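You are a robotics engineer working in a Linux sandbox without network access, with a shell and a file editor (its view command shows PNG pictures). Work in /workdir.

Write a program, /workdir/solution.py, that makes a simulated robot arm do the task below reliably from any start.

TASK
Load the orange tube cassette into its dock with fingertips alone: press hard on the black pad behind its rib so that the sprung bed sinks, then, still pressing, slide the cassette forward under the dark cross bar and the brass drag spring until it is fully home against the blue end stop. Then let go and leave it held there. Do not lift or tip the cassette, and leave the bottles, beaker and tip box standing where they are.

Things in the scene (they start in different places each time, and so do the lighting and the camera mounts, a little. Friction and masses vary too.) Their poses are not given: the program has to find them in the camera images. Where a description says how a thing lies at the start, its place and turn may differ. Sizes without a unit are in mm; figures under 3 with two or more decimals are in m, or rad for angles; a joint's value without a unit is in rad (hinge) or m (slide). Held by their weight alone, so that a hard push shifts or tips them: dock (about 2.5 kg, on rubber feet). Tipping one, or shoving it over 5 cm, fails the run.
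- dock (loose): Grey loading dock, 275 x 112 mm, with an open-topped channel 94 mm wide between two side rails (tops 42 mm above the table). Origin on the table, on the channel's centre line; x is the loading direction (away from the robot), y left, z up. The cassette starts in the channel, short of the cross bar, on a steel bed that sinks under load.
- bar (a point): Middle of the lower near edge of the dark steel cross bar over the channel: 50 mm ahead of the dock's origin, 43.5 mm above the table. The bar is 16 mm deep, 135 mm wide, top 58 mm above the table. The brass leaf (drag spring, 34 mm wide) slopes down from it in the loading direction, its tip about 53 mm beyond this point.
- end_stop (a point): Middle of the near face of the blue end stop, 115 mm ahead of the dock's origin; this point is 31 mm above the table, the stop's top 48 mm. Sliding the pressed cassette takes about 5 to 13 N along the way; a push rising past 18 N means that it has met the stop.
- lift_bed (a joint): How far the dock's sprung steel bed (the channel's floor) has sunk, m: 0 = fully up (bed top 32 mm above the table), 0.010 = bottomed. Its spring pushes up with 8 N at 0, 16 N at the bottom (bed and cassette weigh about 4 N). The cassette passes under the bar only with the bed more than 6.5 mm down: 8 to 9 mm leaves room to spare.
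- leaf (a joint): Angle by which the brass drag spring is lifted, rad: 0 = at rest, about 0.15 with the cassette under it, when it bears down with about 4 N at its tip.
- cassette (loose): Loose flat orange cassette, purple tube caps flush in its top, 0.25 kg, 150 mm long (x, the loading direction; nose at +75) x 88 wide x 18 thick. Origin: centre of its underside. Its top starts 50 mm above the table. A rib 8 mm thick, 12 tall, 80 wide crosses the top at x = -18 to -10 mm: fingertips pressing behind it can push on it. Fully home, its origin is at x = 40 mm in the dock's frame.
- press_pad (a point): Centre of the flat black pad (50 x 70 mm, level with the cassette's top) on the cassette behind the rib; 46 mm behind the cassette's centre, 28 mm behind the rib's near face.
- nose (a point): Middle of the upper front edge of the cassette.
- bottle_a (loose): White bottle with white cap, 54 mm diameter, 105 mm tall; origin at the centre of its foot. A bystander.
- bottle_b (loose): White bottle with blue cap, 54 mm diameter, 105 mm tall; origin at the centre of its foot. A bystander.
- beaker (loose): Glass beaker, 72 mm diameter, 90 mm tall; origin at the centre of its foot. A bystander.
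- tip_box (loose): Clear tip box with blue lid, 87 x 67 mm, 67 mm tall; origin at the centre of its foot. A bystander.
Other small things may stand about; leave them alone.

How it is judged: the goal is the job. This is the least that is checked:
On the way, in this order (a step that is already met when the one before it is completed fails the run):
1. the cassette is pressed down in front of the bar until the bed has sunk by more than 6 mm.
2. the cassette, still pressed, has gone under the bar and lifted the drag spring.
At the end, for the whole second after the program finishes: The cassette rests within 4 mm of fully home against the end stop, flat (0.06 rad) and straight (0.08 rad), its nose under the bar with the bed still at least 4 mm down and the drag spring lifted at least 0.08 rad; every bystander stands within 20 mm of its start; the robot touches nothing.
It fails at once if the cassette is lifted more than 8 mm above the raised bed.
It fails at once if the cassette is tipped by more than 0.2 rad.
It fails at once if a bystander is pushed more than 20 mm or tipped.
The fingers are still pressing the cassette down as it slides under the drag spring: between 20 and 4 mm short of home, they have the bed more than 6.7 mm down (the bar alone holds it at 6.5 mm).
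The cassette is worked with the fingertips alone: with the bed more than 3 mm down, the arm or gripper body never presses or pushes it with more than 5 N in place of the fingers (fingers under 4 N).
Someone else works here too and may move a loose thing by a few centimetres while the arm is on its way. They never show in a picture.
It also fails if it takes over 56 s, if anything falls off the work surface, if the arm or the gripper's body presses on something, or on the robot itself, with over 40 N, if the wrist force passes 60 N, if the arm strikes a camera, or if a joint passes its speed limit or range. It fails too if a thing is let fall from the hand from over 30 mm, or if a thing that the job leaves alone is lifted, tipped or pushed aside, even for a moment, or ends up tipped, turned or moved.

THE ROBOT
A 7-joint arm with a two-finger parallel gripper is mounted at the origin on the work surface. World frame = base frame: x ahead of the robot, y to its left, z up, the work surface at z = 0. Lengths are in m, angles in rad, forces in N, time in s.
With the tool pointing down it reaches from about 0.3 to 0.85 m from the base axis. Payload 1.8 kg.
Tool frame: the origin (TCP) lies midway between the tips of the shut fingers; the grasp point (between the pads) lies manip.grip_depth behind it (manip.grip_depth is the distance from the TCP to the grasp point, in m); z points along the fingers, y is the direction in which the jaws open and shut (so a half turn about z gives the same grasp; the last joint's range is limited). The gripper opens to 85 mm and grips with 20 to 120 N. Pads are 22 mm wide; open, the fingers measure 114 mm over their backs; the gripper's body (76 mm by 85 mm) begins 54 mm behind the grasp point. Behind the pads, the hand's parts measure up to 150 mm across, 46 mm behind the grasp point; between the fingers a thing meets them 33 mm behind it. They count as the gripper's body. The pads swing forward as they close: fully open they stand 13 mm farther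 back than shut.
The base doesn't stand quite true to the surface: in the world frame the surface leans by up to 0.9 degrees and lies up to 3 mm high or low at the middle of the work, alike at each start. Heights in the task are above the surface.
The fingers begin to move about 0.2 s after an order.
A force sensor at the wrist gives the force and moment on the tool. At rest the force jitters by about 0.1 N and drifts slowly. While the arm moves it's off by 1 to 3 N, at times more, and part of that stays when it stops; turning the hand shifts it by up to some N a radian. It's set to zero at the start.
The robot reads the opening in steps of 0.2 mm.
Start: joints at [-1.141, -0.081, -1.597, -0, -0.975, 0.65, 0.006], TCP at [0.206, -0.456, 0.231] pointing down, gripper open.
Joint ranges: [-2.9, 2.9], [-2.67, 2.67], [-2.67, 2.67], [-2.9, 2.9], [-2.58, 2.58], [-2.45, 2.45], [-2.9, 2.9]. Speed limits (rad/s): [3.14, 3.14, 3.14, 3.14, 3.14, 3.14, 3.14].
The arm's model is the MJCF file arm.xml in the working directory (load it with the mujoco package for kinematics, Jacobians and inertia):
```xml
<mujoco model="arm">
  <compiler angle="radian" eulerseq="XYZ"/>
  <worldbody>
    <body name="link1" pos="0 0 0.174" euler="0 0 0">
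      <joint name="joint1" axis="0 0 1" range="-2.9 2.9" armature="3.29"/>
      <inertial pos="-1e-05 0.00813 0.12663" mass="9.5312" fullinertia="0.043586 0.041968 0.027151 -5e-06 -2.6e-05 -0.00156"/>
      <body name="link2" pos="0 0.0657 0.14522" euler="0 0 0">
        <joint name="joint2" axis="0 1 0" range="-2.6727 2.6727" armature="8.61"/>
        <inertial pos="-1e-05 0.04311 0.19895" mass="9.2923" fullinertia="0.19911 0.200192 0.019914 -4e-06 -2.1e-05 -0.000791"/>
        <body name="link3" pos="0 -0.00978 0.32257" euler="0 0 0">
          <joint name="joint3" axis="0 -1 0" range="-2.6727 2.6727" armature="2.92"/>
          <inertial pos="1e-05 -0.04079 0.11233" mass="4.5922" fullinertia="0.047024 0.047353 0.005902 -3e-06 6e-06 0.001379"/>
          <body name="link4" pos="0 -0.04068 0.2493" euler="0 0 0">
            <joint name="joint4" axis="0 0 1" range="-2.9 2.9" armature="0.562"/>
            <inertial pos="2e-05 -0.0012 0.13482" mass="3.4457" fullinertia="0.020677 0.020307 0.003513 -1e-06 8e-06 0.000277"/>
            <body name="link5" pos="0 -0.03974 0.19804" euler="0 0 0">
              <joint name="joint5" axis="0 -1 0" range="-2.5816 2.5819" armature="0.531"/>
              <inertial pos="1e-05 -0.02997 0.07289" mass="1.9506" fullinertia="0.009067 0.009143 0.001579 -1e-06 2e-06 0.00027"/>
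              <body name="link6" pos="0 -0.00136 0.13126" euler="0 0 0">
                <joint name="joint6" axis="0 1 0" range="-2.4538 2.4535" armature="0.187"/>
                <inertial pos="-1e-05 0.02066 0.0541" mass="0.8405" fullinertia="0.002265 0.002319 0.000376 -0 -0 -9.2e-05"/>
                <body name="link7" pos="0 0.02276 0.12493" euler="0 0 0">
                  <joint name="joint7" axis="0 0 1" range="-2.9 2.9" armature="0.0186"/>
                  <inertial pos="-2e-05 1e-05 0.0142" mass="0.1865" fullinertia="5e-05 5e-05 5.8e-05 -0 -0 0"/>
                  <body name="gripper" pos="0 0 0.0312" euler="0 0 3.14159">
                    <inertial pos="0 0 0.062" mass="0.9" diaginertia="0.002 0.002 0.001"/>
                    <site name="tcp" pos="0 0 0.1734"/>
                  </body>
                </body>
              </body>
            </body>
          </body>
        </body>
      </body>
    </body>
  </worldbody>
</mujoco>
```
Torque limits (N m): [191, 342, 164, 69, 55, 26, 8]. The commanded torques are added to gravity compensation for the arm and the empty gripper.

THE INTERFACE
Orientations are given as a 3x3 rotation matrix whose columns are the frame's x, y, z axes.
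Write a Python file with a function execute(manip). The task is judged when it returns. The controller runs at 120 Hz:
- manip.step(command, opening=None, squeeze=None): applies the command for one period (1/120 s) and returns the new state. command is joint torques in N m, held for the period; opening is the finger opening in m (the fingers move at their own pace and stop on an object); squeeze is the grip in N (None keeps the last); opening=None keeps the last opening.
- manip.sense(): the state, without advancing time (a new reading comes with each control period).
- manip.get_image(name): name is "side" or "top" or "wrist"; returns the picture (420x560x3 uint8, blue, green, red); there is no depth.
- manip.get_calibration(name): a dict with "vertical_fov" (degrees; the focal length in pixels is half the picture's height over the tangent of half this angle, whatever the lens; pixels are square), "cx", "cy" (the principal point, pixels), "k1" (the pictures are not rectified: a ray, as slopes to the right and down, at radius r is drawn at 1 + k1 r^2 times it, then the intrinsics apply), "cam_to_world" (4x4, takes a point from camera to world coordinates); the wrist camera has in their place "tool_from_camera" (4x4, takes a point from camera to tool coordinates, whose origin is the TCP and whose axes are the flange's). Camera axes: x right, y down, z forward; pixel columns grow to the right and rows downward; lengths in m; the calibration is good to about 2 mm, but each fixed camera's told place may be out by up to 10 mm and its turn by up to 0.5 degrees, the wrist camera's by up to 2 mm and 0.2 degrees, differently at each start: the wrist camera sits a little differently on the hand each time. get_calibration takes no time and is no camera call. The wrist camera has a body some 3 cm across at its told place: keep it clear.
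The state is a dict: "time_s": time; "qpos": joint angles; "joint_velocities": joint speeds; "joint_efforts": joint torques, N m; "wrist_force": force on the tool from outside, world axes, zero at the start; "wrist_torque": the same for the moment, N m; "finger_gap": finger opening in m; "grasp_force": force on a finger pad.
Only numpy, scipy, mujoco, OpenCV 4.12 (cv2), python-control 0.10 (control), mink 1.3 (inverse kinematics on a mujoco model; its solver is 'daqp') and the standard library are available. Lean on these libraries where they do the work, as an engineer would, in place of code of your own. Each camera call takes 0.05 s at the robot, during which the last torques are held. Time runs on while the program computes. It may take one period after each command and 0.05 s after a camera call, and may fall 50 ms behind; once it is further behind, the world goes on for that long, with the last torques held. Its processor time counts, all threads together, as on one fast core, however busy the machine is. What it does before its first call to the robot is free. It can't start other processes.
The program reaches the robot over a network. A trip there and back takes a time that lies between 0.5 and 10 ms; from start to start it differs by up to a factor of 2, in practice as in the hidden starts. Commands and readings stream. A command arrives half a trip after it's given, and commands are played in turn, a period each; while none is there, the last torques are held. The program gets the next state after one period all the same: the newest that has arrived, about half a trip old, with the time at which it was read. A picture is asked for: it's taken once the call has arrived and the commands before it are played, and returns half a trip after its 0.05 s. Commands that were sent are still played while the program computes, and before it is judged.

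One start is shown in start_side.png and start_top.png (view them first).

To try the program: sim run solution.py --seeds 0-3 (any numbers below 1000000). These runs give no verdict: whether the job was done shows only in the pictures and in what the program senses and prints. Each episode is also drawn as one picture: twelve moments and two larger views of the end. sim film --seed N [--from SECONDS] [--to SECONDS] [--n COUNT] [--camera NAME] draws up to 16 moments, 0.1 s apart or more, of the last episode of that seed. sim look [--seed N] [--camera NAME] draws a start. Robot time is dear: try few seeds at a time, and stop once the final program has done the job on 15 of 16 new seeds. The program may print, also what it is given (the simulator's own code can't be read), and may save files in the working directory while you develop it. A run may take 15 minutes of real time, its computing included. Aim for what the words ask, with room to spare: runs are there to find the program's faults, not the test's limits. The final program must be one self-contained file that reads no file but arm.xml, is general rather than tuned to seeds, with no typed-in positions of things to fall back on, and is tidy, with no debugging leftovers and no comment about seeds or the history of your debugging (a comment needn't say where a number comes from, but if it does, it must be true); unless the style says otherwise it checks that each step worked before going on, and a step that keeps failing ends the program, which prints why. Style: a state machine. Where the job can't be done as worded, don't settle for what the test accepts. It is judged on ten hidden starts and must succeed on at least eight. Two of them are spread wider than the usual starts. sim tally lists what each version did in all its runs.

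View /workdir/start_side.png

View /workdir/start_top.png

```bash
cd /workdir; ls -la; cat arm.xml | head -5; sim --help; sim run --help; sim look --help; sim film --help; nproc
```

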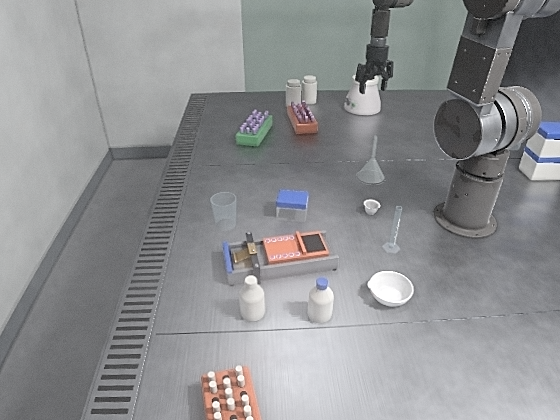

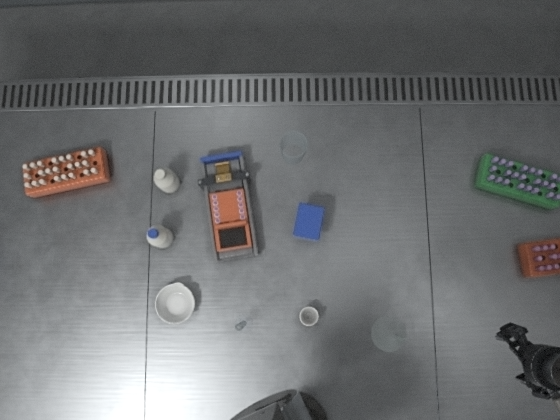

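```text
total 640
drwxr-xr-x  3 agent agent   4096 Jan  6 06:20 .
drwxr-xr-x 23 root  root    4096 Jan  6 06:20 ..
-rw-r--r--  1 agent agent   2429 Jan  1  1970 arm.xml
drwxr-xr-x  2 agent agent   4096 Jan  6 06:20 pics
-rw-r--r--  1 agent agent 337029 Jan  1  1970 start_side.png
-rw-r--r--  1 agent agent 296531 Jan  1  1970 start_top.png
<mujoco model="arm">
  <compiler angle="radian" eulerseq="XYZ"/>
  <worldbody>
    <body name="link1" pos="0 0 0.174" euler="0 0 0">
      <joint name="joint1" axis="0 0 1" range="-2.9 2.9" armature="3.29"/>
usage: sim [-h] {run,look,film,tally} ...

positional arguments:
  {run,look,film,tally}

options:
  -h, --help            show this help message and exit
usage: sim run [-h] [--seeds SEEDS] [--film] program

positional arguments:
  program

options:
  -h, --help     show this help message and exit
  --seeds SEEDS
  --film
usage: sim look [-h] [--seed SEED] [--camera CAMERA]

options:
  -h, --help       show this help message and exit
  --seed SEED
  --camera CAMERA
usage: sim film [-h] [--seed SEED] [--from START] [--to STOP] [--n N]
                [--camera CAMERA]

options:
  -h, --help       show this help message and exit
  --seed SEED
  --from START
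  --to STOP
  --n N
  --camera CAMERA
4
```

```bash
cd /workdir; for s in 1 2 3 4 5 6; do sim look --seed $s --camera top; done; sim look --seed 1 --camera wrist; sim look --seed 1 --camera side; ls pics; python -c "import cv2,mujoco,mink;print(mujoco.__version__)"
```

```text
picture: /workdir/pics/look_1.png
picture: /workdir/pics/look_2.png
picture: /workdir/pics/look_3.png
picture: /workdir/pics/look_4.png
picture: /workdir/pics/look_5.png
picture: /workdir/pics/look_6.png
picture: /workdir/pics/look_7.png
picture: /workdir/pics/look_8.png
look_1.png
look_2.png
look_3.png
look_4.png
look_5.png
look_6.png
look_7.png
look_8.png
3.10.0
```

```bash
cd /workdir; python -c "
import cv2,numpy as np
I=[cv2.imread(f'pics/look_{i}.png') for i in range(1,9)]
print([i.shape for i in I])
cv2.imwrite('m.png',np.vstack([np.hstack(I[0:3]),np.hstack(I[3:6]),np.hstack([I[6],I[7],I[7]*0])]))"
```

View /workdir/m.png

```text
[(420, 560, 3), (420, 560, 3), (420, 560, 3), (420, 560, 3), (420, 560, 3), (420, 560, 3), (420, 560, 3), (420, 560, 3)]
```

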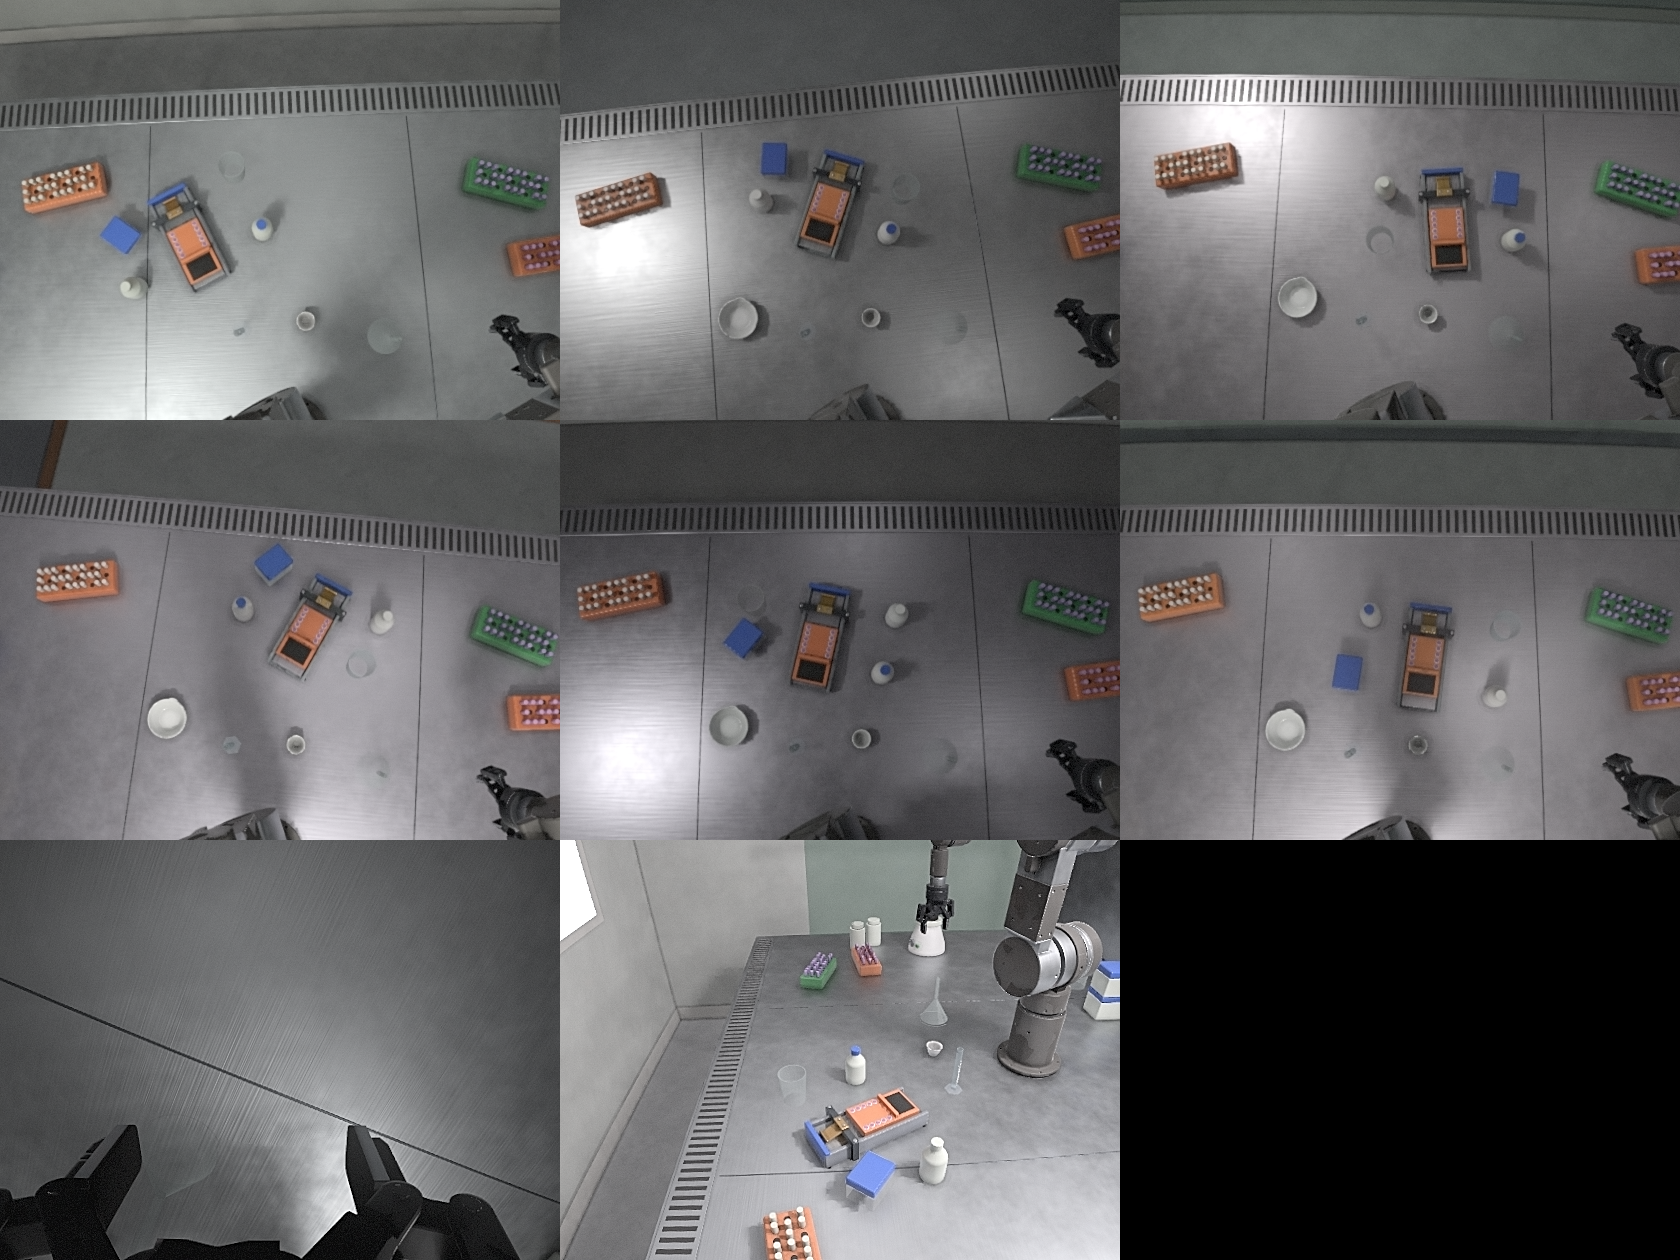

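```bash
cd /workdir; mkdir -p dev; cat > dev/p0.py <<'E'
import numpy as np, mujoco
def execute(manip):
    np.set_printoptions(precision=4,suppress=True,linewidth=150)
    for n in ("top","side","wrist"): print(n,manip.get_calibration(n))
    print(manip.grip_depth, manip.sense())
    m=mujoco.MjModel.from_xml_path("arm.xml");d=mujoco.MjData(m)
    d.qpos[:]=manip.sense()["qpos"];mujoco.mj_forward(m,d)
    print(d.site_xpos,d.site_xmat.reshape(3,3))
    for i in range(12):
        s=manip.step(np.zeros(7));print(s["time_s"],s["qpos"],s["joint_velocities"],s["joint_efforts"])
E
sim run dev/p0.py --seeds 0
```

```text
seed 0: ran (1.4 s)
  peaks (forces smoothed over 0.04 s; joint_speed as a share of its limit): {'wrist_N': 1.46, 'joint_speed': 0.03}
  printed:
    top {'vertical_fov': 50.12017796456959, 'cx': 280.54037662639513, 'cy': 211.91761754637872, 'k1': -0.06206260242608869, 'cam_to_world': array([[-0.0291, -0.9777,  0.208 ,  0.3194],
           [-0.9996,  0.0283, -0.0067,  0.0061],
           [ 0.0007, -0.2081, -0.9781,  1.1781],
           [ 0.    ,  0.    ,  0.    ,  1.    ]])}
    side {'vertical_fov': 53.586700249161176, 'cx': 281.68101946900214, 'cy': 212.28846322917298, 'k1': -0.10456295007991757, 'cam_to_world': array([[-0.9998,  0.0005, -0.0198,  0.579 ],
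           [ 0.0166,  0.5702, -0.8214,  0.9406],
           [ 0.0109, -0.8215, -0.5701,  0.7059],
           [ 0.    ,  0.    ,  0.    ,  1.    ]])}
    wrist {'vertical_fov': 59.75296658362396, 'cx': 279.5948579489443, 'cy': 212.89790224683497, 'k1': -0.0924801827223796, 'tool_from_camera': array([[ 0.0007, -0.9478, -0.3189,  0.0821],
           [ 1.    ,  0.0003,  0.0013,  0.0146],
           [-0.0011, -0.3189,  0.9478, -0.1426],
           [ 0.    ,  0.    ,  0.    ,  1.    ]])}
    0.0187 {'time_s': 0.0, 'qpos': array([-1.1408, -0.0755, -1.6102,  0.0015, -0.9773,  0.6504,  0.0062]), 'joint_velocities': array([-0.0008, -0.0003, -0.0006, -0.    ,  0.0004,  0.0012,  0.0001]), 'joint_efforts': array([ -0.1687, -32.7931,  37.9517,  -1.768 ,   2.0255,   0.0898,   0.0195]), 'wrist_force': array([0., 0., 0.]), 'wrist_torque': array([-0.0019, -0.0012, -0.0028]), 'grasp_force': 0.0, 'finger_gap': 0.08543999999999999}
    [[ 0.2033 -0.4493  0.2214]] [[ 0.4112 -0.9115 -0.0074]
     [-0.9113 -0.4113  0.0196]
     [-0.0209 -0.0013 -0.9998]]
    0.0083 [-1.1408 -0.0755 -1.6101  0.0014 -0.9773  0.6504  0.0062] [-0.0002 -0.0001 -0.0002  0.0006 -0.0012  0.0002 -0.0001] [ -0.1447 -33.4122  37.2371  -1.7703   2.2096   0.0646   0.0409]
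    0.0167 [-1.1408 -0.0756 -1.61    0.0014 -0.9772  0.6504  0.0062] [ 0.0004 -0.      0.0001 -0.0002  0.0007 -0.0003 -0.0001] [ -0.136  -33.3929  37.2438  -1.7465   2.2023   0.0324  -0.0053]
    0.025 [-1.1408 -0.0757 -1.6099  0.0014 -0.9772  0.6503  0.0062] [ 0.0008  0.0004 -0.0005 -0.0002  0.0008 -0.0001  0.0001] [ -0.1547 -33.3699  37.2516  -1.7597   2.1861   0.0548  -0.    ]
    0.0333 [-1.1408 -0.0758 -1.6097  0.0014 -0.9771  0.6503  0.0062] [ 0.0004  0.0001 -0.0002 -0.0003  0.0001  0.0003  0.0005] [ -0.1643 -33.4183  37.2482  -1.7502   2.182    0.0932  -0.0196]
    0.0417 [-1.1408 -0.0759 -1.6096  0.0014 -0.9771  0.6503  0.0062] [ 0.0004  0.0001 -0.0001  0.0003 -0.0002 -0.0002  0.0001] [ -0.1195 -33.3901  37.2368  -1.7752   2.2181   0.082   -0.0035]
    0.05 [-1.1408 -0.0759 -1.6095  0.0013 -0.977   0.6502  0.0062] [-0.0002 -0.0006  0.0001  0.      0.0002 -0.0001  0.0003] [ -0.1357 -33.3837  37.2286  -1.7457   2.1699   0.0519   0.0175]
    0.0583 [-1.1407 -0.076  -1.6094  0.0013 -0.977   0.6502  0.0062] [ 0.0004 -0.0003  0.0001 -0.0004 -0.0002 -0.0002  0.0001] [ -0.1575 -33.3522  37.2564  -1.793    2.2242   0.0748  -0.0278]
    0.0667 [-1.1407 -0.076  -1.6093  0.0013 -0.977   0.6502  0.0062] [ 0.0007 -0.     -0.0004  0.0003 -0.0001  0.0002  0.0002] [ -0.1489 -33.4027  37.241   -1.76     2.209    0.0706   0.0004]
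    0.075 [-1.1407 -0.0761 -1.6093  0.0013 -0.977   0.6502  0.0062] [ 0.0009 -0.0002 -0.0005  0.0003  0.     -0.0002 -0.0008] [ -0.1365 -33.3723  37.2352  -1.7904   2.2172   0.066    0.0117]
    0.0833 [-1.1407 -0.0761 -1.6093  0.0013 -0.977   0.6502  0.0062] [-0.0003  0.0002  0.      0.     -0.     -0.0001  0.0003] [ -0.1571 -33.3493  37.2782  -1.7619   2.2078   0.0514   0.0046]
    0.0917 [-1.1407 -0.0761 -1.6093  0.0013 -0.977   0.6502  0.0062] [ 0.0002 -0.      0.0002  0.0008 -0.0003  0.0002 -0.0002] [ -0.1445 -33.3795  37.2511  -1.7539   2.1794   0.0869   0.0178]
    0.1 [-1.1407 -0.0761 -1.6093  0.0013 -0.977   0.6502  0.0062] [ 0.0006 -0.0003  0.0001  0.0004 -0.0003  0.0002  0.0003] [ -0.1362 -33.3597  37.2427  -1.7356   2.2032   0.0607  -0.0157]
seed 0 drawn, picture: /workdir/pics/film_1_0.png
1 run
```

```bash
cd /workdir; cat > dev/p1.py <<'E'
import numpy as np, mujoco, mink, cv2, pickle,time
from scipy.spatial.transform import Rotation as Rot
DT=1/120
def down(yaw):
    c,s=np.cos(yaw),np.sin(yaw)
    return np.array([[c,s,0],[s,-c,0],[0,0,-1.]])
def execute(manip):
    m=mujoco.MjModel.from_xml_path("arm.xml");d=mujoco.MjData(m)
    cfg=mink.Configuration(m)
    task=mink.FrameTask("tcp","site",1.,0.3,lm_damping=0)
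    post=mink.PostureTask(m,cost=1e-3,gain=0.02)
    s=manip.sense();cfg.update(s["qpos"]);post.set_target(np.array([0,-0.081,-1.597,0,-0.975,0.65,0]))
    post.set_cost(np.array([0,1,1,10,1,1,0])*1e-3)
    imgs=[];log=[]
    cal={n:manip.get_calibration(n) for n in ("top","side","wrist")}
    def snap(n): imgs.append((n,manip.get_image(n),manip.sense()))
    snap("top");snap("side")
    st=dict(s=manip.sense(),I=np.zeros(7),v=np.zeros(7))
    M=np.zeros((7,7))
    def tick(p,yaw):
        task.set_target(mink.SE3.from_rotation_and_translation(mink.SO3.from_matrix(down(yaw)),p))
        v=mink.solve_ik(cfg,[task,post],DT,"daqp",damping=1e-9,limits=[]);cfg.integrate_inplace(v,DT)
        a=(v-st["v"])/DT;st["v"]=v
        s=st["s"];d.qpos[:]=s["qpos"];d.qvel[:]=0;mujoco.mj_forward(m,d)
        for i in range(7):
            e=np.zeros(7);e[i]=1;r=np.zeros(7);mujoco.mj_mulM(m,d,r,e);M[i]=r
        e=cfg.q-s["qpos"];ev=v-s["joint_velocities"]
        KP=np.array([1500,2500,1500,300,300,100,15]);KD=np.array([150,250,130,20,20,6,0.6])
        st["I"]+=KP*e*DT*3
        tau=M@np.clip(a,-5,5)+KP*e+KD*ev+st["I"]
        st["s"]=manip.step(tau,opening=0.0,squeeze=60)
        log.append(np.r_[s["time_s"],cfg.q,v,s["qpos"],s["joint_velocities"],tau,s["joint_efforts"],s["wrist_force"],p,d.site_xpos[0]])
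    d.qpos[:]=s["qpos"];mujoco.mj_forward(m,d)
    R=d.site_xmat[0].reshape(3,3)
    cur=[d.site_xpos[0].copy(),np.arctan2(R[1,0],R[0,0])]
    task.gain=0.1
    for i in range(60): tick(*cur)
    task.gain=1
    def move(p,yaw,T,hold=0.8):
        p=np.array(p);n=int(T/DT)
        for i in range(1,n+1):
            u=i/n;u=u**3*(10-15*u+6*u*u)
            tick(cur[0]+(p-cur[0])*u,cur[1]+(yaw-cur[1])*u)
        cur[:]=[p,yaw]
        for i in range(int(hold/DT)):tick(p,yaw)
    move([0.5,0.12,0.25],0.15,3);snap("wrist");snap("top");snap("side")
    move([0.5,0.12,0.18],0.15,1.5);snap("wrist")
    move([0.48,0.11,0.13],0.15,1.5);snap("wrist")
    move([0.57,0.125,0.13],0.15,4);snap("wrist")
    pickle.dump((cal,imgs,np.array(log)),open("dev/p1.pkl","wb"))
E
sim run dev/p1.py --seeds 0; python -c "import matplotlib; print(1)"
```

```text
seed 0: ran (15.47 s, 0.05 s of it while the program computed)
  peaks (forces smoothed over 0.04 s; joint_speed as a share of its limit): {'wrist_N': 1.7, 'joint_speed': 0.33}
seed 0 drawn, picture: /workdir/pics/film_2_0.png
1 run
1
```

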